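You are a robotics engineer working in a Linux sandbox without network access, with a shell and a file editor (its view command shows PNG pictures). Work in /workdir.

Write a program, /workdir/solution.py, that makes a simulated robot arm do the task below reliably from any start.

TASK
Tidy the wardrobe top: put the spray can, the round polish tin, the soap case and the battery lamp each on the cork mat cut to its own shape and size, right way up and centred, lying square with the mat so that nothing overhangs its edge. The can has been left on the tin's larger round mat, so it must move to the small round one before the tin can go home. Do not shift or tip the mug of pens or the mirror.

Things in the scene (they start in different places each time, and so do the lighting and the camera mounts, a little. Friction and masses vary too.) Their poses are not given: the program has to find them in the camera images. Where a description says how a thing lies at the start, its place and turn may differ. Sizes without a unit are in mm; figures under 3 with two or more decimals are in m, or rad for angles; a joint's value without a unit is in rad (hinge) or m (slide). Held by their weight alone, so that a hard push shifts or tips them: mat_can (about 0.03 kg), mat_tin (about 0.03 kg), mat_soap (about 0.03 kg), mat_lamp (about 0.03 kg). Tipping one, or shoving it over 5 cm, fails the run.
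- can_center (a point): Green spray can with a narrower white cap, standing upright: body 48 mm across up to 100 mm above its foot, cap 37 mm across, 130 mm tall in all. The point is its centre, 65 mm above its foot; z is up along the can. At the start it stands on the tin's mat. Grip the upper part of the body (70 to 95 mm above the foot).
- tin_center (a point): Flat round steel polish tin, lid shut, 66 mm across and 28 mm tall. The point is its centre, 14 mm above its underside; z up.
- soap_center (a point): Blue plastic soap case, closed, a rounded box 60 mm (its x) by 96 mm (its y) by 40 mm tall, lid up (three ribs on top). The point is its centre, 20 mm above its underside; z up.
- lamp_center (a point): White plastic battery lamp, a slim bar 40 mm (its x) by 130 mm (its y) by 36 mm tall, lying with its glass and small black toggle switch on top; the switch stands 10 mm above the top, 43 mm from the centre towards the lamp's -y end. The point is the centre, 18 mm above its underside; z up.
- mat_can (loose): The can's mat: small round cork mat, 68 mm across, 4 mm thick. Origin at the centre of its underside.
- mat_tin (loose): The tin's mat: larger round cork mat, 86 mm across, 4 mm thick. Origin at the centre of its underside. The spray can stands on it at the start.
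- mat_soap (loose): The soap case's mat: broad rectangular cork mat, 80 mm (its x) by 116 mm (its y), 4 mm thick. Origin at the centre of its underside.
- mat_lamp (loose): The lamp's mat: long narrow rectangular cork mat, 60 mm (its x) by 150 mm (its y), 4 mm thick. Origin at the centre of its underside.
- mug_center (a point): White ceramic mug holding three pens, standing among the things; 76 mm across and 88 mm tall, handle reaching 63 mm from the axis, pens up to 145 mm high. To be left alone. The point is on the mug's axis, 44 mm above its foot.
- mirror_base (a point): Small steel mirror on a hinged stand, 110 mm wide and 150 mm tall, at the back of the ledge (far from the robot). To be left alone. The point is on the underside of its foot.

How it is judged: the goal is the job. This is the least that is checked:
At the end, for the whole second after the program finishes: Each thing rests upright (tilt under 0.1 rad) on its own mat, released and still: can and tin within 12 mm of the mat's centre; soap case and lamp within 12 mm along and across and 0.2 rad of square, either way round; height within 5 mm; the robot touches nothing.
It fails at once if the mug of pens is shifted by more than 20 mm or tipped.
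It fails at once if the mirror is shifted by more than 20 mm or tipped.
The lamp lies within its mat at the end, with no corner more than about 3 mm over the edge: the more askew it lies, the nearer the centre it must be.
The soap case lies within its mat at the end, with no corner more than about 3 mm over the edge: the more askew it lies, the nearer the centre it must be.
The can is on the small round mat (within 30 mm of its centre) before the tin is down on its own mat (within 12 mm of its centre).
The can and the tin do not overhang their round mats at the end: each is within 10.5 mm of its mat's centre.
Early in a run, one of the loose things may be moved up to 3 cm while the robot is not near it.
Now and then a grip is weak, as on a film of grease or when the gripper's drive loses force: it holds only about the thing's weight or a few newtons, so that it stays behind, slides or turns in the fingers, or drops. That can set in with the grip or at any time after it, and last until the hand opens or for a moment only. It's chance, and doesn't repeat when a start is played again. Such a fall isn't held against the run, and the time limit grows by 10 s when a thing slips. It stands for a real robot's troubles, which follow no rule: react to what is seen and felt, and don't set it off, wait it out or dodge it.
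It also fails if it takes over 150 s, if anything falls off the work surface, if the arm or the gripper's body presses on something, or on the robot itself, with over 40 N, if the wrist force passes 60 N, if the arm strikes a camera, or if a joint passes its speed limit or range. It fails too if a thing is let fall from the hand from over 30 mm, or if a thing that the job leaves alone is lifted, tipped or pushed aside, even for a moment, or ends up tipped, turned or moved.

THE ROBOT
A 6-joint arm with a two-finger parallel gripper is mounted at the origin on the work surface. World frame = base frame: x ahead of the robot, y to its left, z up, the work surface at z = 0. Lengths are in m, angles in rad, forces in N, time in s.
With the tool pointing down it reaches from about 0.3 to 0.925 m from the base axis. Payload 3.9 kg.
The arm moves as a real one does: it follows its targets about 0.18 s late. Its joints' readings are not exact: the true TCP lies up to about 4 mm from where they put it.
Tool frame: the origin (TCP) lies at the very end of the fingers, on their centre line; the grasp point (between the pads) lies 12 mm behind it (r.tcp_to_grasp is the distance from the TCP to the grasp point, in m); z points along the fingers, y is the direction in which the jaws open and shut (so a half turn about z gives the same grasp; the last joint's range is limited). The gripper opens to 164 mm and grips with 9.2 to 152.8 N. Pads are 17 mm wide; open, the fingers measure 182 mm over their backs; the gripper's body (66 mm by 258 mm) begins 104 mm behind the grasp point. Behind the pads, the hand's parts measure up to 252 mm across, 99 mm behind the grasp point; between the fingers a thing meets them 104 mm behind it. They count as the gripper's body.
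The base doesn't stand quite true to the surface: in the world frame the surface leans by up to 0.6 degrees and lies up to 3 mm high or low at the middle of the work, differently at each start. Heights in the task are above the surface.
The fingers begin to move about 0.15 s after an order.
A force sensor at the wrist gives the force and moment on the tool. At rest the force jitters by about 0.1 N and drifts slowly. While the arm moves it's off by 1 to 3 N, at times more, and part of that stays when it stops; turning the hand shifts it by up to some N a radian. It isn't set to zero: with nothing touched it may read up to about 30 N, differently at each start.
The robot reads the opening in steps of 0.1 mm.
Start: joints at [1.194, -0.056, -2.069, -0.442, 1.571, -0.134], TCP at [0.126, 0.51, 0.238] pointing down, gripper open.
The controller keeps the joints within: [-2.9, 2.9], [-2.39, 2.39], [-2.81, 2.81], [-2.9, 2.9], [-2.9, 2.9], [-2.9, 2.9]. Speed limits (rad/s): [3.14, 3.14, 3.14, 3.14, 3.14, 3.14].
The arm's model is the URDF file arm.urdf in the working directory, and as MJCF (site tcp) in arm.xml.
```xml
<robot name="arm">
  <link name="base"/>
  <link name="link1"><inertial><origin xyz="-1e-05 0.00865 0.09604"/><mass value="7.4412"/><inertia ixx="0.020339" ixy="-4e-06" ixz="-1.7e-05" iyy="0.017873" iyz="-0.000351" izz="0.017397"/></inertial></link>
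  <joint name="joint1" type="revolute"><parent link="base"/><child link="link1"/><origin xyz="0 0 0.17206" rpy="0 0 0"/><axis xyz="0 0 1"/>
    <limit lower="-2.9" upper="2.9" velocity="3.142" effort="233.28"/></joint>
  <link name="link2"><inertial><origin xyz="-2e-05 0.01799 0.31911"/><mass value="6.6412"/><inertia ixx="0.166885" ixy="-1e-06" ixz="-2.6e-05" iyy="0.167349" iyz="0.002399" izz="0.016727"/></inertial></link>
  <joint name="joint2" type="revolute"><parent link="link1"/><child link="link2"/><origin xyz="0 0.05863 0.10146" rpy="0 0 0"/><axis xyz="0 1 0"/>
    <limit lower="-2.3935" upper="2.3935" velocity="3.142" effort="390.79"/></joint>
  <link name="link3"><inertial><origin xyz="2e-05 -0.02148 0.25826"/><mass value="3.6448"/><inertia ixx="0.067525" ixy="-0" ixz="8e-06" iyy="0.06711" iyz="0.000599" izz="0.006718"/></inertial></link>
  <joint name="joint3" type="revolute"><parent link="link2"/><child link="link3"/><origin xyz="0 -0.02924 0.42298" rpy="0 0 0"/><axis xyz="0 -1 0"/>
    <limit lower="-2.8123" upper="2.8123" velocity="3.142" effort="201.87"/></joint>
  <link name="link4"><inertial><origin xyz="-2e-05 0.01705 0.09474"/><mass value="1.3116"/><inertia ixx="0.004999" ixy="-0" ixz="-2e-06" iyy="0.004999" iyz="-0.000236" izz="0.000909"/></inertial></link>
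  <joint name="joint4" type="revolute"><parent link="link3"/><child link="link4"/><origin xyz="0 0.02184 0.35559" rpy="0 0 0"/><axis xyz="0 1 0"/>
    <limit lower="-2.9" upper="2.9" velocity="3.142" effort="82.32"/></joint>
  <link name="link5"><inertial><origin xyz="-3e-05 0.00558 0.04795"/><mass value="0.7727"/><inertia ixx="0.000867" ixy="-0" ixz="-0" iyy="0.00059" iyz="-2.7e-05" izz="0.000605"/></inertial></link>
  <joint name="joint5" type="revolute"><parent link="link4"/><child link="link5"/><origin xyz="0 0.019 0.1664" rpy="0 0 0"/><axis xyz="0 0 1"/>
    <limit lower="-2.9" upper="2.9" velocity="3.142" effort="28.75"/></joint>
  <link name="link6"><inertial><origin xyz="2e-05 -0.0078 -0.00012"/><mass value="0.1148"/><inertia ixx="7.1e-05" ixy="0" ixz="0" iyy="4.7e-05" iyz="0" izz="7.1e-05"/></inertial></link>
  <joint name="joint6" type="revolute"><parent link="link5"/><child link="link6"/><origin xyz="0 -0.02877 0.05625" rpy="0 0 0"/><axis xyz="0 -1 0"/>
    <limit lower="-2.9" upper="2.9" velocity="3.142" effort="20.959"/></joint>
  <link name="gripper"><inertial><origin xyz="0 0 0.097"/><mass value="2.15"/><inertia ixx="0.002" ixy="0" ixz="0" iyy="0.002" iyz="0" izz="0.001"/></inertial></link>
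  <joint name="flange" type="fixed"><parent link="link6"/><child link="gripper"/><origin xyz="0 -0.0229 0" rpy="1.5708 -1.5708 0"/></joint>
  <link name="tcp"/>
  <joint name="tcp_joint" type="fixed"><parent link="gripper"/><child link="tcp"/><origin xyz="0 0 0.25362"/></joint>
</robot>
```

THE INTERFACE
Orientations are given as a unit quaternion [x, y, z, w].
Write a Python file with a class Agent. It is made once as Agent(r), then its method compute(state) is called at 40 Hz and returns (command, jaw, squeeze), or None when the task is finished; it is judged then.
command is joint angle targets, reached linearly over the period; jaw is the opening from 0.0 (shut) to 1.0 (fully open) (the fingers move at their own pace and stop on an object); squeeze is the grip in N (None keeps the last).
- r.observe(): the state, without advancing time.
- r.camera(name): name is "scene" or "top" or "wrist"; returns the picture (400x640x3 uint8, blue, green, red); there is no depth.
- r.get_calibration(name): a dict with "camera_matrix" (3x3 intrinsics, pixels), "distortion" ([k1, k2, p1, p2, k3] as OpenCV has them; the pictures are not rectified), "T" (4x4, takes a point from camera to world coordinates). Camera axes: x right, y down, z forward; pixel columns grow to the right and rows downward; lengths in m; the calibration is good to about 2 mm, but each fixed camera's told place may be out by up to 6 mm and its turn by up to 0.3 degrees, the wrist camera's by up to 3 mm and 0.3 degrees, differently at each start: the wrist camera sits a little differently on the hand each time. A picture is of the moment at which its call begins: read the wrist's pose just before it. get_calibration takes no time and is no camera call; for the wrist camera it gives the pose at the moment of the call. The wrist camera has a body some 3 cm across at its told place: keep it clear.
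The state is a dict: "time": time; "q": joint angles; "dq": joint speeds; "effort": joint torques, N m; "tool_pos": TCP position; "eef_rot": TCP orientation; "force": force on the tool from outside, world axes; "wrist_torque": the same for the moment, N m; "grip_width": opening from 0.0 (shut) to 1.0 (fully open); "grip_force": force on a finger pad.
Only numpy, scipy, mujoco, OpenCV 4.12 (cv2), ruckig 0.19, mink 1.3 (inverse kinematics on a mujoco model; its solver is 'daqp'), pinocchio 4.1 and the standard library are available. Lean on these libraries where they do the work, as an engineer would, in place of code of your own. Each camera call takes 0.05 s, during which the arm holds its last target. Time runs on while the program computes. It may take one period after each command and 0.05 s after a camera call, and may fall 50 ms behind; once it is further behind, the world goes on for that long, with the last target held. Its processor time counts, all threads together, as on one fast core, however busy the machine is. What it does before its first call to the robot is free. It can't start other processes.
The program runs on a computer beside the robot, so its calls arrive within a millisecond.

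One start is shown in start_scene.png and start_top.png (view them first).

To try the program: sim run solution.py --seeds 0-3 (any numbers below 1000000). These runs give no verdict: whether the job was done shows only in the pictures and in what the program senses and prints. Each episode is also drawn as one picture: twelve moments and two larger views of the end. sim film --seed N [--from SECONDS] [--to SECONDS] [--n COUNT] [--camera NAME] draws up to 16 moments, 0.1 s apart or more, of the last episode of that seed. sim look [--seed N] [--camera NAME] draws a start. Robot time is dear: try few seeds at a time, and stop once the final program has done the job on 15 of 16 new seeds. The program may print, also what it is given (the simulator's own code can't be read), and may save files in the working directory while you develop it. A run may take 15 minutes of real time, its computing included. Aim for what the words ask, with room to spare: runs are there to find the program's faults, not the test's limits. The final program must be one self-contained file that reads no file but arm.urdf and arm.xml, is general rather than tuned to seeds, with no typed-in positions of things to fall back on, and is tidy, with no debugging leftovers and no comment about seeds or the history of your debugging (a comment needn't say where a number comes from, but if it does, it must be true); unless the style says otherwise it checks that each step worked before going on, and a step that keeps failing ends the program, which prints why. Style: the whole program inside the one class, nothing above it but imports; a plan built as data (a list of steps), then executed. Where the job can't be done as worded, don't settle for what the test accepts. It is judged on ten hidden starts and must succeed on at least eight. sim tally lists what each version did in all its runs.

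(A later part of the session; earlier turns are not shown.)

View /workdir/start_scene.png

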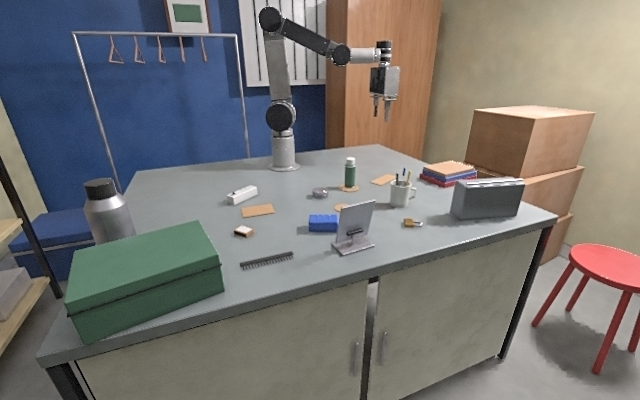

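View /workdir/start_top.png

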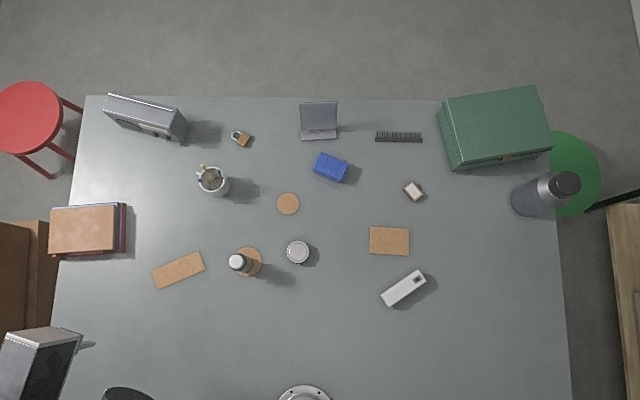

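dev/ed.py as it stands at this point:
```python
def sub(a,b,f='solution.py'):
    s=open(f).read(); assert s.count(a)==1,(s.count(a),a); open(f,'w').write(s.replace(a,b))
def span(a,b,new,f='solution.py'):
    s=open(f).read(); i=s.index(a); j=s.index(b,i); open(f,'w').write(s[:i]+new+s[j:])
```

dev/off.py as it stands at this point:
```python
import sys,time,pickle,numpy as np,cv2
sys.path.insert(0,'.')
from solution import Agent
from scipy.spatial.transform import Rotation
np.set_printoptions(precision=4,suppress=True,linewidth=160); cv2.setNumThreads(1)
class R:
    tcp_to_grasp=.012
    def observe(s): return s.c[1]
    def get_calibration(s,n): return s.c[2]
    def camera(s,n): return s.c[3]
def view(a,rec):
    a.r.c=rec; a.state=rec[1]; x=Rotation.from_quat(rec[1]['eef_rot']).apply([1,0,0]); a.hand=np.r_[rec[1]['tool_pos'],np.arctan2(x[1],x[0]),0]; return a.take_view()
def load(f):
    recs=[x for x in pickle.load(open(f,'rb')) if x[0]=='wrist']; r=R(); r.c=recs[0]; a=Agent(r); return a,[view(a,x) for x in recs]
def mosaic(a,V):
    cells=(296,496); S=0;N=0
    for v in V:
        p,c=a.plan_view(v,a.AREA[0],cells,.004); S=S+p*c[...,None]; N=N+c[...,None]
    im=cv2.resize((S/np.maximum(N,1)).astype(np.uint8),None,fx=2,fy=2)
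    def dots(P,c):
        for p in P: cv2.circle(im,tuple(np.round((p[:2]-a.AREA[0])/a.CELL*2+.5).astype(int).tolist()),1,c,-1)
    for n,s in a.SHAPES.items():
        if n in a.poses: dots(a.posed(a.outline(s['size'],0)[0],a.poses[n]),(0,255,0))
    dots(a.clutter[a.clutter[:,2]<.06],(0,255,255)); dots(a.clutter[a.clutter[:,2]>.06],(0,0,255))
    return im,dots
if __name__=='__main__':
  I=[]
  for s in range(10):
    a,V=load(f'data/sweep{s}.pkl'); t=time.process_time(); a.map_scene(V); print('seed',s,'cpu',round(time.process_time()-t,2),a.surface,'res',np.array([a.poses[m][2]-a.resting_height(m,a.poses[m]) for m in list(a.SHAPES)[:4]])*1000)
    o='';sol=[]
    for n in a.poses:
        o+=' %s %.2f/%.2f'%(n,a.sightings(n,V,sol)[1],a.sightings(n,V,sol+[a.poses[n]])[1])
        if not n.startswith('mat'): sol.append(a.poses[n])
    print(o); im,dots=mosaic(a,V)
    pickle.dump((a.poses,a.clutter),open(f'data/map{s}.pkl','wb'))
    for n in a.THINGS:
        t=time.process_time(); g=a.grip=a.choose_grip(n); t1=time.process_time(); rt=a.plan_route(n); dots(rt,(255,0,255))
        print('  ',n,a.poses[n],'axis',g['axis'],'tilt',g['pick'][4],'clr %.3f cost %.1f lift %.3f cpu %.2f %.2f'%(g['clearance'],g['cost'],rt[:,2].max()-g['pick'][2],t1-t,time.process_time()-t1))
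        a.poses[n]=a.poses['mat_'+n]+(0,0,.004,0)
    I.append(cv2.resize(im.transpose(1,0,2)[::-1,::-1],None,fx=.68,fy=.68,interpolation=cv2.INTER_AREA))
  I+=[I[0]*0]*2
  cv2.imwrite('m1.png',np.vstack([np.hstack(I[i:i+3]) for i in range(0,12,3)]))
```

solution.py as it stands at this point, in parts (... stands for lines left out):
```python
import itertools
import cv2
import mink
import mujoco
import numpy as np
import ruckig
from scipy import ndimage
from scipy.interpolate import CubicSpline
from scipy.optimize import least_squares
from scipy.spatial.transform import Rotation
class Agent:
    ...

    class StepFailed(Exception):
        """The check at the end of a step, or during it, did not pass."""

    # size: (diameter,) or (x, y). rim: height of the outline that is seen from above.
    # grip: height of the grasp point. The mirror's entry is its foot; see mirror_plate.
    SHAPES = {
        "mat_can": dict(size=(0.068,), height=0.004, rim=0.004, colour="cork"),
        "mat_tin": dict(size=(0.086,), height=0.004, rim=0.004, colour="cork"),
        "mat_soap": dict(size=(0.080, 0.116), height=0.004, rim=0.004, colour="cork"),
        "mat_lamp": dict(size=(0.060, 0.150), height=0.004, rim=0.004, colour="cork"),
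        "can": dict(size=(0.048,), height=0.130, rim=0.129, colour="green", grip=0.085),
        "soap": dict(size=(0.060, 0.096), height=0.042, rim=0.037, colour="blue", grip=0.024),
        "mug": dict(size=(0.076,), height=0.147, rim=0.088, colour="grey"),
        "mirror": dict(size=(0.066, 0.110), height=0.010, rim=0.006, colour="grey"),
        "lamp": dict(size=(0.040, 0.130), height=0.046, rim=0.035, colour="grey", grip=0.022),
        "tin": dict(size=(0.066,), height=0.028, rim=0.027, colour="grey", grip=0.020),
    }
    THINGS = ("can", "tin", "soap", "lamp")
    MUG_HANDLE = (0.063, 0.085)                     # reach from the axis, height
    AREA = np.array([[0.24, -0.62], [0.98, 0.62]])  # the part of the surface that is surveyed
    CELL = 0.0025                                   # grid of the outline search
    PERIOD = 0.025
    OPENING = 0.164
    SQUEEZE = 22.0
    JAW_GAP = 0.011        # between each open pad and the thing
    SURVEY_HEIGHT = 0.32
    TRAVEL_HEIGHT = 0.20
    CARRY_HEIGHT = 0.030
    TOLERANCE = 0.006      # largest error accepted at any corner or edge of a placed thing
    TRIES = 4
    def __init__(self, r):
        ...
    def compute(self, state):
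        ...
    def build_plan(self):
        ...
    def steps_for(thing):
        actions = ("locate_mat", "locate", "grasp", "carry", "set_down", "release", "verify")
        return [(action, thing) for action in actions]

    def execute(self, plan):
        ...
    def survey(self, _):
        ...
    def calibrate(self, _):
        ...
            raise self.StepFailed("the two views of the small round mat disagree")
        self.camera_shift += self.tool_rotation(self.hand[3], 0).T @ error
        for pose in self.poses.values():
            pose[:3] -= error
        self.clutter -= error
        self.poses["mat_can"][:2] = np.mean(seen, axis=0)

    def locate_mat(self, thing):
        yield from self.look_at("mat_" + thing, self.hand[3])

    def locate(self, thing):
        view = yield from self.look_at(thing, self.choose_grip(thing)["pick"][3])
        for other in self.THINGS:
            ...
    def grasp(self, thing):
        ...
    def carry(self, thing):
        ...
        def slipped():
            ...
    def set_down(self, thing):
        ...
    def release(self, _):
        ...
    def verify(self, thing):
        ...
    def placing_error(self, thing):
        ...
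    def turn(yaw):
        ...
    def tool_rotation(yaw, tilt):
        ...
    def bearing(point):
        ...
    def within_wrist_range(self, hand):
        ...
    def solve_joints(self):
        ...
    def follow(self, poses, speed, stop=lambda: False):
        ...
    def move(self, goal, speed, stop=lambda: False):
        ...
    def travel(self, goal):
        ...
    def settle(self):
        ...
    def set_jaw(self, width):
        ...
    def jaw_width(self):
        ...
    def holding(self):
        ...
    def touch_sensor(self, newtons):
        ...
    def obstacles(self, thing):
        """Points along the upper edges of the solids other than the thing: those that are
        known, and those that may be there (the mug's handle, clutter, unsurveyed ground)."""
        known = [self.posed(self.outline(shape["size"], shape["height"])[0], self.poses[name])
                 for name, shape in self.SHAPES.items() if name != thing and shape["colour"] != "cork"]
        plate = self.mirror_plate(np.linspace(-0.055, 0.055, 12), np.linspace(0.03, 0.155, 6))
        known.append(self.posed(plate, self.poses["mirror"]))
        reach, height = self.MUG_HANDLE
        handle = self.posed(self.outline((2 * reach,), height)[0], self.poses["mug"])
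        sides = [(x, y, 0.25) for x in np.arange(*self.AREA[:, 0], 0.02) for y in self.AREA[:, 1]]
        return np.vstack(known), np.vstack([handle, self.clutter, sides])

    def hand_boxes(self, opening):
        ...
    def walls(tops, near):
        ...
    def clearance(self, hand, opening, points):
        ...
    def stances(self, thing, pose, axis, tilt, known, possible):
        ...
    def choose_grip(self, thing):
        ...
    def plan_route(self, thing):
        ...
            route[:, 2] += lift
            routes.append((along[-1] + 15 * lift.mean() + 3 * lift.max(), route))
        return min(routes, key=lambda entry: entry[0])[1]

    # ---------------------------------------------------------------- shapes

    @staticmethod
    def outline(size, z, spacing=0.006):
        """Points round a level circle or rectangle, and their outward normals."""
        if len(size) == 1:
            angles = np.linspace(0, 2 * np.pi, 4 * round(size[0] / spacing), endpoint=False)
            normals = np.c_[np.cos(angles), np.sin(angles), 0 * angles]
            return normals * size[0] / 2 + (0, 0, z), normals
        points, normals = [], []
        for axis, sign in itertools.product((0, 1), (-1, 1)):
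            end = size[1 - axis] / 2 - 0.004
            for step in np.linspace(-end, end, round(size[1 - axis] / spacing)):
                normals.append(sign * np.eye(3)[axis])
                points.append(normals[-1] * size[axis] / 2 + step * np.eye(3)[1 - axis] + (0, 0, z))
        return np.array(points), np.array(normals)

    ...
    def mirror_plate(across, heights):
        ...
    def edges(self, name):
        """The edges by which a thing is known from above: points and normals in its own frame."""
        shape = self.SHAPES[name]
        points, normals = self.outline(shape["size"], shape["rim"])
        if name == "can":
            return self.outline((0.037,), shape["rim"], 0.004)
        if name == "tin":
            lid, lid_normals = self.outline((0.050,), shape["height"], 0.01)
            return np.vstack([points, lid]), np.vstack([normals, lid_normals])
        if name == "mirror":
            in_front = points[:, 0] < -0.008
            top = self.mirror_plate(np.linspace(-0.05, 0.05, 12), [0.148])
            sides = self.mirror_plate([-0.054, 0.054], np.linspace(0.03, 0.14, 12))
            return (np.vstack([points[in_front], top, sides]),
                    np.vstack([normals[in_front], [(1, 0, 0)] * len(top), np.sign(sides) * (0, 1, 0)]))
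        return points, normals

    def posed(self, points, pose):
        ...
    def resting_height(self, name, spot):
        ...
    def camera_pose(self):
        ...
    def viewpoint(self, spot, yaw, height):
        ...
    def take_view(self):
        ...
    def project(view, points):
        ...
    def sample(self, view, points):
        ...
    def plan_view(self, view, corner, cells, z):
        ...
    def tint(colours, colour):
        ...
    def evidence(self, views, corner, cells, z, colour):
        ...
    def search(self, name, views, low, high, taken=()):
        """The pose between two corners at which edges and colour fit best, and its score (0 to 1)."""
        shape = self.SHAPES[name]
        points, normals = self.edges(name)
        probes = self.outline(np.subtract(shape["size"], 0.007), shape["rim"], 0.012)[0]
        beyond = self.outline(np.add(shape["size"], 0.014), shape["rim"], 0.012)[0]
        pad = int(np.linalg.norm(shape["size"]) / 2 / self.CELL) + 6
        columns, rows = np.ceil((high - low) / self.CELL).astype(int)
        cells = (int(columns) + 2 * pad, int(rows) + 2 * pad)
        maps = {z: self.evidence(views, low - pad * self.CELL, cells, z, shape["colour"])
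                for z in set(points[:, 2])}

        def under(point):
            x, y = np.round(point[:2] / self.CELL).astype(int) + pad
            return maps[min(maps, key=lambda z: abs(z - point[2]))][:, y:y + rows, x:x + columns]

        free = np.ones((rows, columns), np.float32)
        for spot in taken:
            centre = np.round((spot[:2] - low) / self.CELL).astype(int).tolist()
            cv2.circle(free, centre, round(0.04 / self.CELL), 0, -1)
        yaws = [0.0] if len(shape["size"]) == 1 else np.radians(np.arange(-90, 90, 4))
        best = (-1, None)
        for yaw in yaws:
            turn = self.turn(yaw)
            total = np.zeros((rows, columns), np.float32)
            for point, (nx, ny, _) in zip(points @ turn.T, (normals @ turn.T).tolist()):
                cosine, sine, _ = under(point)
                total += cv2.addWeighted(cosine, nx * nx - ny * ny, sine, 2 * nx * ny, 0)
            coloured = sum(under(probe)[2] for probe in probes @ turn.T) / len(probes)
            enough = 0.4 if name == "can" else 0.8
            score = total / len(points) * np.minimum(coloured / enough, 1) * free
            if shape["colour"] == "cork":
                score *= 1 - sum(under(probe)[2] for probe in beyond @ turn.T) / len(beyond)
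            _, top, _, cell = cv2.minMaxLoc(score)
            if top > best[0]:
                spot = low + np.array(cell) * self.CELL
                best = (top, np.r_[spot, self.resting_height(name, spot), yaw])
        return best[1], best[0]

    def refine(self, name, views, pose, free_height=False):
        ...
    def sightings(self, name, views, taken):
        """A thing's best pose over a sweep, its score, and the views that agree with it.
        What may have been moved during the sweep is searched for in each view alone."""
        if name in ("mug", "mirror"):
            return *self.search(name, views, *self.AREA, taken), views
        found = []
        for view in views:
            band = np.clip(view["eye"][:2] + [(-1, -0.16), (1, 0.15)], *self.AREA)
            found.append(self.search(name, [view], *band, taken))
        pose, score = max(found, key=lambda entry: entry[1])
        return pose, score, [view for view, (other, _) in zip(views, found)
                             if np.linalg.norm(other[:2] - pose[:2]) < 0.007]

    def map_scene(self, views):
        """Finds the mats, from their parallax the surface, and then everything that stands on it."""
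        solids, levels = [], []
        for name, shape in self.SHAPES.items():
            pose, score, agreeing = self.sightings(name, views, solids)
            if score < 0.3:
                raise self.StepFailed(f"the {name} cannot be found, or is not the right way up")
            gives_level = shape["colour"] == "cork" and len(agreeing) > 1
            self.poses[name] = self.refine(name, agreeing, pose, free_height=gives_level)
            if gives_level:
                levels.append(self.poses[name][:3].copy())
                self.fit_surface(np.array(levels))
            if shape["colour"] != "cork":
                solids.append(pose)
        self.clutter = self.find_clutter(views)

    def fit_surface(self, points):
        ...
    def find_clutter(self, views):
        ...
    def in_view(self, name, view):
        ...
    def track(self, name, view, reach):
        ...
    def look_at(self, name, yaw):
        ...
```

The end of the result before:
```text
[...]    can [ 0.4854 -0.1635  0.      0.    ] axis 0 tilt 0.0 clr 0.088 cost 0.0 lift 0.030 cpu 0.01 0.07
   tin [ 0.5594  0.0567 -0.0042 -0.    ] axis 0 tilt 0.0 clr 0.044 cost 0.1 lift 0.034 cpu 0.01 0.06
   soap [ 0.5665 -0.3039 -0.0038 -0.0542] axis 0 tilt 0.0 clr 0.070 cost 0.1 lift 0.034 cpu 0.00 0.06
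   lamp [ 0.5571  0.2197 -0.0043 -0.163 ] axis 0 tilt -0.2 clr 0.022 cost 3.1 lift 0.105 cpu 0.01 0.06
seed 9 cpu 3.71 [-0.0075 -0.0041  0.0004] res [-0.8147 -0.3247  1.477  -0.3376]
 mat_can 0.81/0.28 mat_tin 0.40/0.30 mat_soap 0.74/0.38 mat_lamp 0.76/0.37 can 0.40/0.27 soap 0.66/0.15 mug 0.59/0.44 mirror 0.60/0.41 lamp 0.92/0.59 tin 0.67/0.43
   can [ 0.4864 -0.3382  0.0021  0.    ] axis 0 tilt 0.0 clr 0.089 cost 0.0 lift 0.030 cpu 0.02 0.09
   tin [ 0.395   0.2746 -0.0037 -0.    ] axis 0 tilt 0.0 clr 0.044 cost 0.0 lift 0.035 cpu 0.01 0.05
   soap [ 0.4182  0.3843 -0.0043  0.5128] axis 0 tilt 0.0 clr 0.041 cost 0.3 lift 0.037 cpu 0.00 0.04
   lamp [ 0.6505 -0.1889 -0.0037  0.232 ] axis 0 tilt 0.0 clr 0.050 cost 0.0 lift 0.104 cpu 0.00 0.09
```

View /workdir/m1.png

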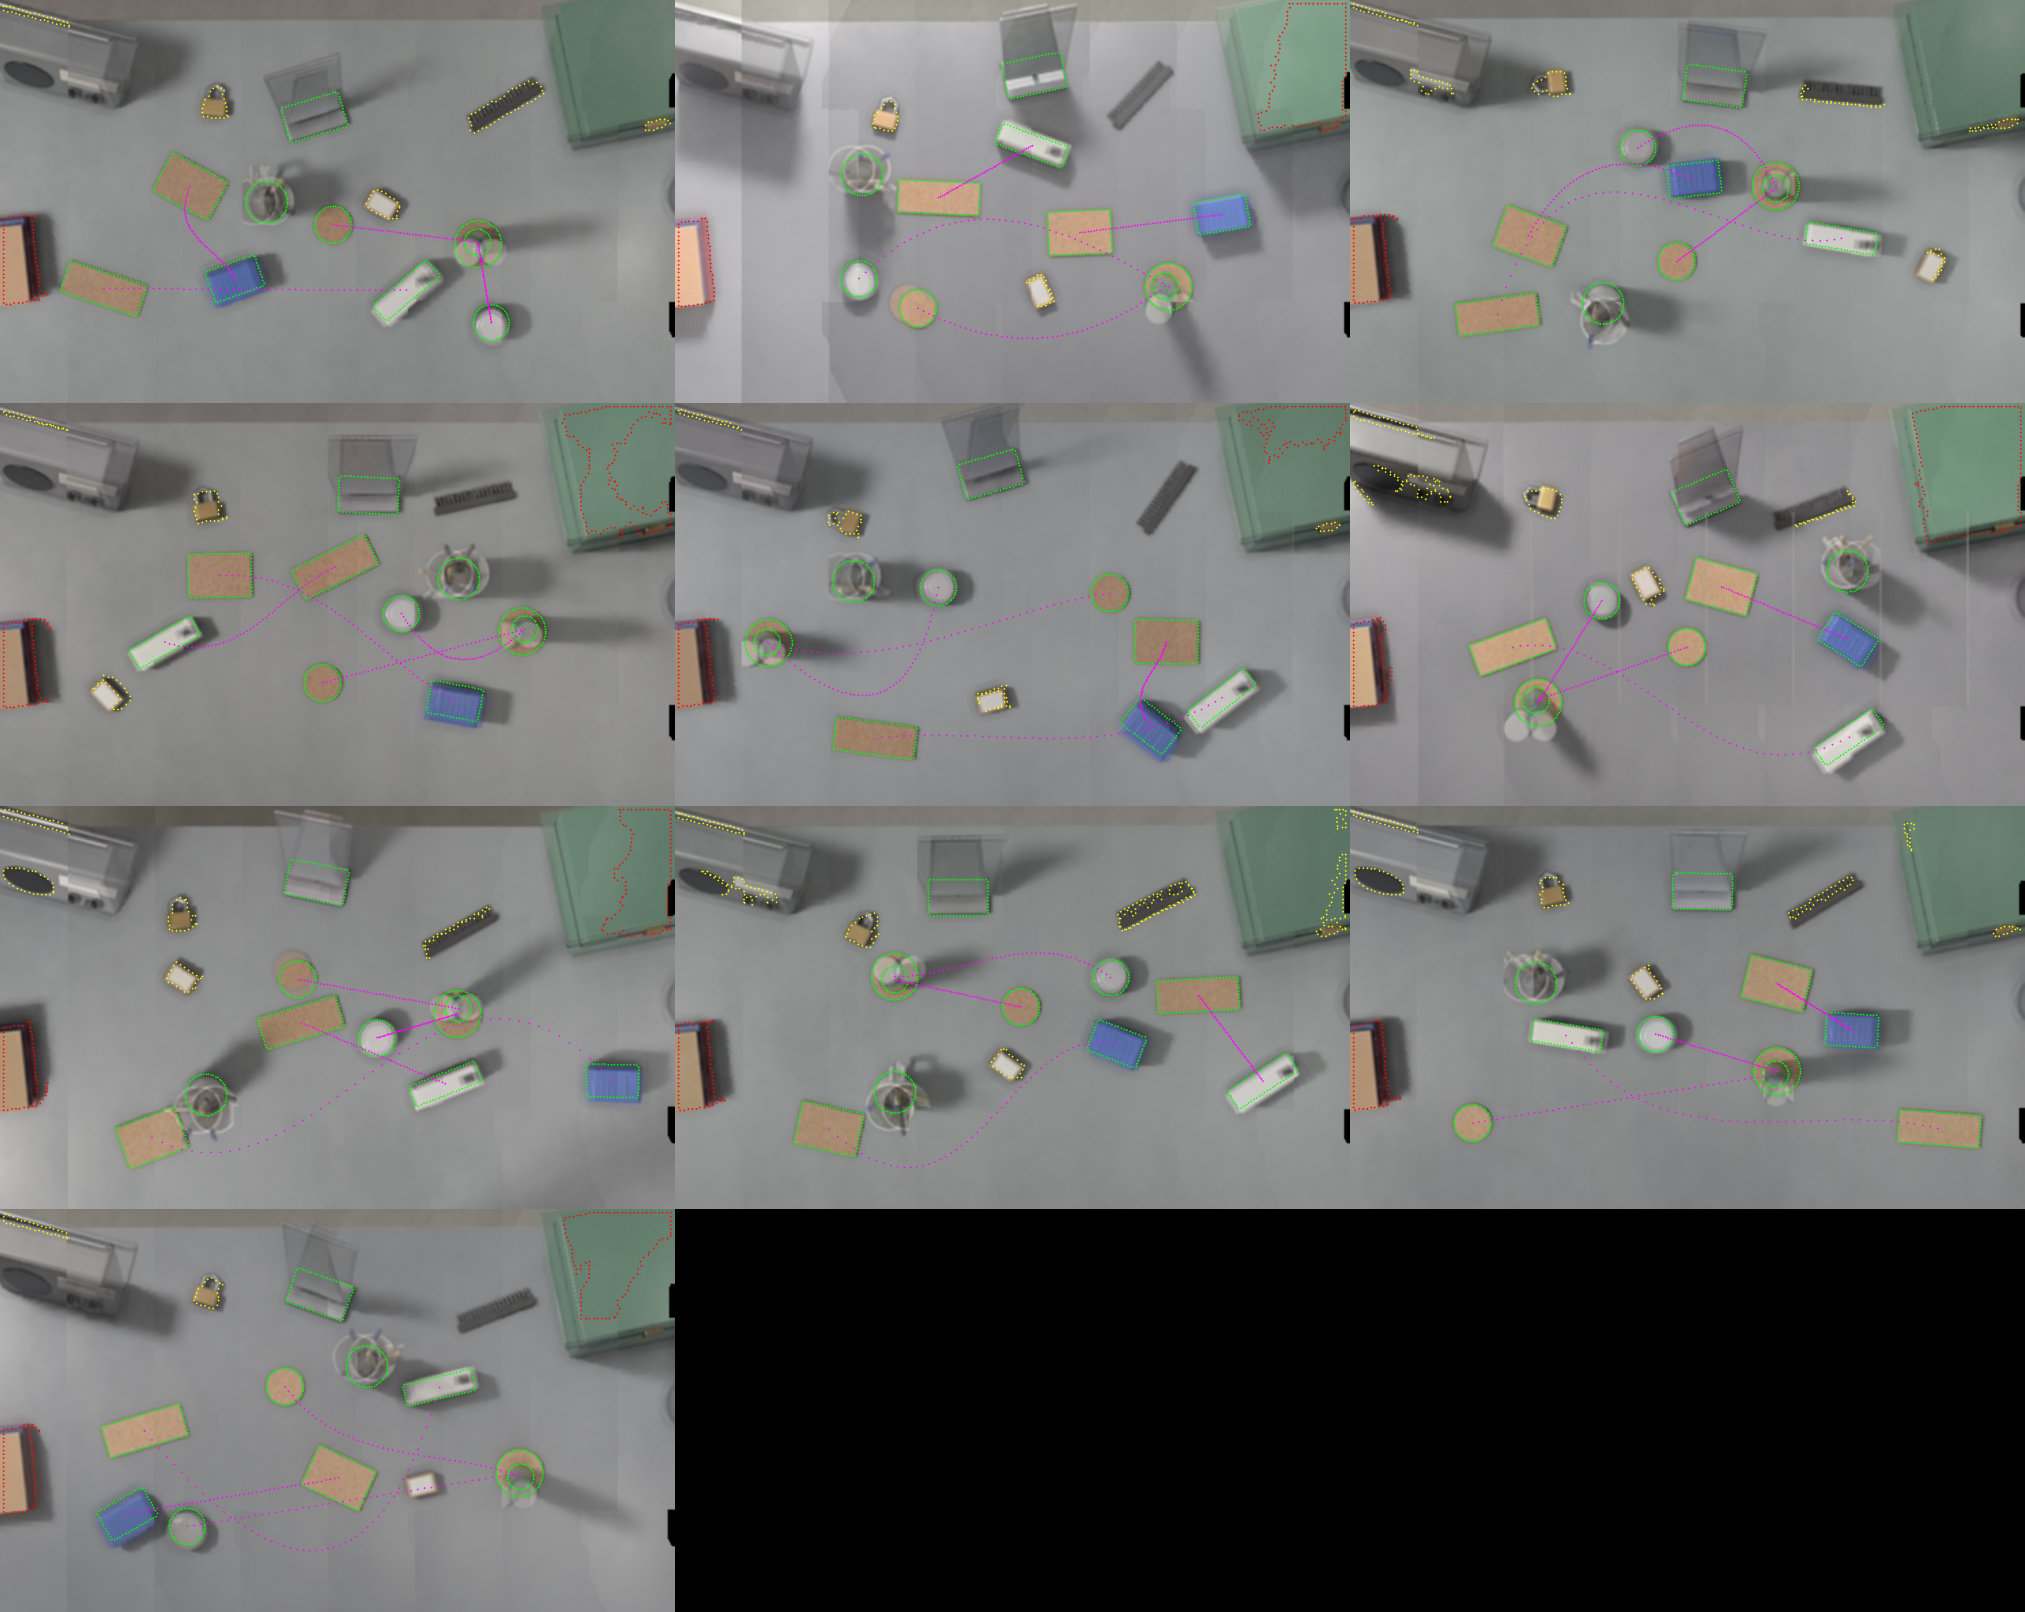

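```bash
cd /workdir; python3 - <<'E'
import sys; sys.path.insert(0,'dev')
from ed import *
a='''        "mat_can": dict(size=(0.068,), height=0.004, rim=0.004, colour="cork"),
        "mat_tin": dict(size=(0.086,), height=0.004, rim=0.004, colour="cork"),
'''
sub(a,''); sub('        "can": dict(',a+'        "can": dict(')
sub('enough = 0.4 if name == "can" else 0.8','enough = {"can": 0.3, "mat_tin": 0.5}.get(name, 0.8)')
sub('''        solids, levels = [], []
        for name, shape in self.SHAPES.items():
            pose, score, agreeing = self.sightings(name, views, solids)''','''        mats, solids, levels = [], [], []
        for name, shape in self.SHAPES.items():
            taken = mats if shape["colour"] == "cork" else solids
            pose, score, agreeing = self.sightings(name, views, taken)''')
sub('''            if shape["colour"] != "cork":
                solids.append(pose)
''','''            taken.append(pose)
''')
sub("[(-1, -0.16), (1, 0.15)]","[(-1, -0.14), (1, 0.14)]")
sub("def outline(size, z, spacing=0.006):","def outline(size, z, count=48):")
sub("4 * round(size[0] / spacing), endpoint","count, endpoint")
sub("round(size[1 - axis] / spacing))","count // 4)")
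sub('shape["rim"], 0.004)','shape["rim"])')
sub('shape["height"], 0.01)','shape["height"], 20)')
sub('0.007), shape["rim"], 0.012)','0.007), shape["rim"], 20)')
sub('0.014), shape["rim"], 0.012)','0.014), shape["rim"], 20)')
sub('self.outline(shape["size"], shape["height"])[0]','self.outline(shape["size"], shape["height"], 64)[0]')
span("    o='';sol=[]","    print(o)",'''    o='';SS=[[],[]]
    for n in a.poses:
        sol=SS[n.startswith('mat')]
        o+=' %s %.2f/%.2f'%(n,a.sightings(n,V,sol)[1],a.sightings(n,V,sol+[a.poses[n]])[1]); sol.append(a.poses[n])
''','dev/off.py')
E
OMP_NUM_THREADS=1 OPENBLAS_NUM_THREADS=1 python3 dev/off.py | grep -v axis
cat > dev/logtail.py <<'E'

import pickle
_Base=Agent
class _R:
    def __init__(s,r,log): s.r=r; s.log=log; s.tcp_to_grasp=r.tcp_to_grasp; s.observe=r.observe; s.get_calibration=r.get_calibration
    def camera(s,n):
        st=s.r.observe(); c=s.r.get_calibration(n); im=s.r.camera(n); s.log.append((n,st,c,im)); return im
class Agent(_Base):
    def __init__(s,r):
        np.set_printoptions(precision=4,suppress=True,linewidth=200)
        s.pics=[]; s.trace=[]; s.tracks=[]; s.cur=''; super().__init__(_R(r,s.pics))
        for a in ('survey','calibrate','locate_mat','locate','grasp','carry','set_down','release','verify'):
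            def w(t,a=a,f=getattr(s,a)):
                s.cur=a+' '+t; yield from f(t)
                x={'survey':lambda:s.surface,'calibrate':lambda:s.camera_shift,'locate':lambda:(s.grip['pick'],s.grip['place'],s.grip['axis'],round(float(s.grip['clearance']),3)),'grasp':lambda:(round(s.jaw_width(),4),round(s.state['grip_force'],1)),'set_down':lambda:round(s.state['tool_pos'][2]-s.grip['place'][2],4)}.get(a)
                if x: print('  %.1f'%s.state['time'],a,t,x())
            setattr(s,a,w)
    def track(s,n,v,reach):
        p0=s.poses[n].copy(); ok=super().track(n,v,reach); s.tracks.append((n,len(s.pics)-1,ok,s.poses[n].copy(),s.camera_shift.copy(),s.cur,s.sc,s.surface.copy()))
        if not ok or s.sc<.5 or np.abs(s.poses[n]-p0)[:2].max()>.004: print('     track',s.cur,n,ok,'%.2f'%s.sc,s.poses[n]-p0)
        return ok
    def search(s,*a,**k):
        o=super().search(*a,**k); s.sc=o[1]; return o
    def compute(s,st):
        o=super().compute(st); s.trace.append((s.cur,st,s.hand.copy(),s.jaw))
        if o is None:
            f='data/run_%d.pkl'%int(s.r.get_calibration('top')['T'][0][3]*1e6); print(f); pickle.dump((s.pics,s.trace,s.tracks),open(f,'wb'))
        return o
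E
cat > dev/go.sh <<'E'
cat solution.py dev/logtail.py $2 > dev/logged.py
sim run dev/logged.py --seeds $1 > dev/last.log; cat dev/last.log
awk '/^seed [0-9]+:/{s=$2; sub(":","",s)} /data\/run_/{system("mv "$1" data/run"s".pkl")}' dev/last.log
E
sh dev/go.sh 0-1
```

```text
seed 0 cpu 3.09 [-0.0042  0.0055  0.0021] res [-0.4703  0.541   0.5327 -0.0707]
 mat_soap 0.57/0.32 mat_lamp 0.61/0.40 mat_can 0.58/0.27 mat_tin 0.52/0.20 can 0.85/0.26 soap 0.69/0.32 mug 0.66/0.45 mirror 0.63/0.43 lamp 0.91/0.60 tin 0.75/0.53
seed 1 cpu 2.8 [ 0.0001 -0.0019 -0.0036] res [ 0.5281 -0.3058  0.0772 -0.2223]
 mat_soap 0.79/0.33 mat_lamp 0.79/0.45 mat_can 0.74/0.28 mat_tin 0.50/0.17 can 0.78/0.30 soap 0.69/0.16 mug 0.81/0.43 mirror 0.79/0.36 lamp 0.85/0.66 tin 0.85/0.40
seed 2 cpu 2.74 [ 0.0014  0.0081 -0.0069] res [ 0.6709  0.3929 -0.6709  0.001 ]
 mat_soap 0.64/0.35 mat_lamp 0.70/0.45 mat_can 0.65/0.29 mat_tin 0.56/0.19 can 0.64/0.28 soap 0.74/0.33 mug 0.61/0.33 mirror 0.69/0.36 lamp 0.90/0.56 tin 0.65/0.53
seed 3 cpu 2.96 [ 0.0086  0.0009 -0.0107] res [ 0.8081  0.8614 -1.1715  0.3634]
 mat_soap 0.63/0.33 mat_lamp 0.58/0.41 mat_can 0.62/0.25 mat_tin 0.50/0.21 can 0.96/0.28 soap 0.72/0.21 mug 0.68/0.38 mirror 0.70/0.37 lamp 0.93/0.53 tin 0.78/0.52
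seed 4 cpu 2.81 [-0.0096  0.0008  0.0012] res [ 0.8376  0.6222 -1.1987 -0.2611]
 mat_soap 0.57/0.32 mat_lamp 0.67/0.37 mat_can 0.65/0.25 mat_tin 0.46/0.20 can 0.62/0.27 soap 0.68/0.15 mug 0.72/0.40 mirror 0.67/0.46 lamp 0.92/0.51 tin 0.75/0.39
seed 5 cpu 2.85 [-0.0029  0.0046 -0.0035] res [-0.3069 -2.3939 -0.9207  0.3069]
 mat_soap 0.83/0.40 mat_lamp 0.79/0.50 mat_can 0.82/0.29 mat_tin 0.56/0.16 can 0.72/0.35 soap 0.71/0.35 mug 0.63/0.37 mirror 0.73/0.44 lamp 0.80/0.57 tin 0.67/0.44
seed 6 cpu 3.09 [ 0.     -0.0006  0.0007] res [-0.5488 -0.0443 -0.0434  0.0443]
 mat_soap 0.63/0.33 mat_lamp 0.61/0.49 mat_can 0.65/0.27 mat_tin 0.53/0.22 can 0.94/0.26 soap 0.67/0.14 mug 0.65/0.38 mirror 0.65/0.34 lamp 0.86/0.49 tin 0.80/0.54
seed 7 cpu 3.02 [ 0.0033  0.0122 -0.0044] res [-0.9868  0.0717 -1.3589  1.2872]
 mat_soap 0.61/0.32 mat_lamp 0.59/0.37 mat_can 0.61/0.23 mat_tin 0.54/0.22 can 0.80/0.27 soap 0.74/0.19 mug 0.65/0.36 mirror 0.72/0.51 lamp 0.89/0.56 tin 0.73/0.53
seed 8 cpu 2.97 [-0.     -0.     -0.0047] res [4.7152 4.7152 0.     0.    ]
 mat_soap 0.80/0.32 mat_lamp 0.76/0.41 mat_can 0.78/0.29 mat_tin 0.37/0.18 can 0.79/0.28 soap 0.70/0.23 mug 0.64/0.41 mirror 0.64/0.45 lamp 0.92/0.56 tin 0.86/0.57
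seed 9 cpu 3.07 [-0.0036 -0.0052 -0.0019] res [ 3.6168  0.2166 -0.6169  0.4004]
 mat_soap 0.75/0.37 mat_lamp 0.75/0.52 mat_can 0.76/0.25 mat_tin 0.46/0.18 can 0.55/0.28 soap 0.70/0.12 mug 0.67/0.43 mirror 0.59/0.37 lamp 0.89/0.48 tin 0.72/0.43
seed 0: ran (81.4 s, 3.73 s of it while the program computed)
  peaks (forces smoothed over 0.04 s; joint_speed as a share of its limit): {'wrist_N': 24.32, 'joint_speed': 0.58}
  printed:
      10.6 survey scene [-0.0035  0.006   0.001 ]
      18.8 calibrate scene [0.0015 0.0014 0.    ]
      20.7 locate can (array([ 0.5339, -0.2574,  0.0751, -1.5708,  0.    ]), array([ 0.5667,  0.0081,  0.0765, -1.5708,  0.    ]), 0, 0.066)
      24.2 grasp can (0.0475, 22.0)
      29.3 set_down can 0.0001
         track verify can mat_can False 0.07 [0. 0. 0. 0.]
    31.6 s: the can is on its mat to 2.3 mm
      34.2 locate tin (array([ 0.387 , -0.2813,  0.0064, -1.5708,  0.    ]), array([ 0.5311, -0.2581,  0.01  , -1.5708,  0.    ]), 0, 0.056)
      37.5 grasp tin (0.0656, 22.0)
      42.0 set_down tin -0.0002
    44.5 s: the tin is on its mat to 2.1 mm
      47.8 locate soap (array([ 0.4664,  0.1887,  0.013 , -1.2331,  0.    ]), array([ 0.6378,  0.27  ,  0.0169, -2.0629,  0.    ]), 0, 0.031)
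      51.2 grasp soap (0.0599, 22.0)
      56.2 set_down soap -0.0005
         track verify soap mat_soap True 0.40 [ 0.0005  0.0001 -0.      0.0018]
    58.8 s: the soap is on its mat to 1.1 mm
         track locate lamp can True 0.47 [-0.0076 -0.0061 -0.     -0.    ]
      62.3 locate lamp (array([ 0.4457, -0.1262,  0.0092, -0.861 ,  0.    ]), array([0.4496, 0.43  , 0.0165, 1.2522, 0.    ]), 0, 0.018)
      65.8 grasp lamp (0.0399, 22.0)
      72.4 set_down lamp -0.0012
    74.9 s: the lamp is on its mat to 2.2 mm
         track verify can can True 0.72 [ 0.0085  0.006  -0.      0.    ]
         track verify can mat_can False 0.27 [0. 0. 0. 0.]
    76.6 s: the can is on its mat to 3.1 mm
    78.0 s: the tin is on its mat to 2.3 mm
         track verify soap mat_soap False 0.38 [0. 0. 0. 0.]
    79.9 s: the soap is on its mat to 1.1 mm
    79.9 s: all four things are on their mats
    data/run_359136.pkl
seed 1: stopped at 150.01 s: out of time (150.01 s, 24.62 s of it while the program computed)
  peaks (forces smoothed over 0.04 s; joint_speed as a share of its limit): {'wrist_N': 3.08, 'joint_speed': 0.61}
  printed:
      10.6 survey scene [ 0.0002 -0.0013 -0.0037]
         track calibrate scene mat_can True 0.76 [-0.0083 -0.019  -0.      0.    ]
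         track calibrate scene mat_can True 0.80 [ 0.0053  0.0051 -0.      0.    ]
      18.8 calibrate scene [0.0013 0.0035 0.    ]
         track locate can can False 0.00 [0. 0. 0. 0.]
      32.7 survey can [-0.004   0.0004 -0.0012]
         track survey can can False 0.00 [0. 0. 0. 0.]
      50.2 survey can [-0.0041  0.0006 -0.0012]
         track survey can can False 0.00 [0. 0. 0. 0.]
      67.7 survey can [-0.0039  0.     -0.0012]
    67.7 s: locate (can) failed: the can cannot be made out from close by
         track locate can can False 0.00 [0. 0. 0. 0.]
      85.1 survey can [-0.0028  0.0006 -0.0018]
         track survey can can False 0.00 [0. 0. 0. 0.]
      101.0 survey can [-0.004  -0.0004 -0.0012]
         track survey can can False 0.00 [0. 0. 0. 0.]
      117.0 survey can [-0.0043 -0.0002 -0.0008]
    117.0 s: locate (can) failed: the can cannot be made out from close by
         track locate can can False 0.00 [0. 0. 0. 0.]
      134.7 survey can [-0.003   0.0002 -0.0018]
         track survey can can False 0.00 [0. 0. 0. 0.]
seed 0 drawn, picture: /workdir/pics/film_13_0.png
seed 1 drawn, picture: /workdir/pics/film_13_1.png
2 run
```

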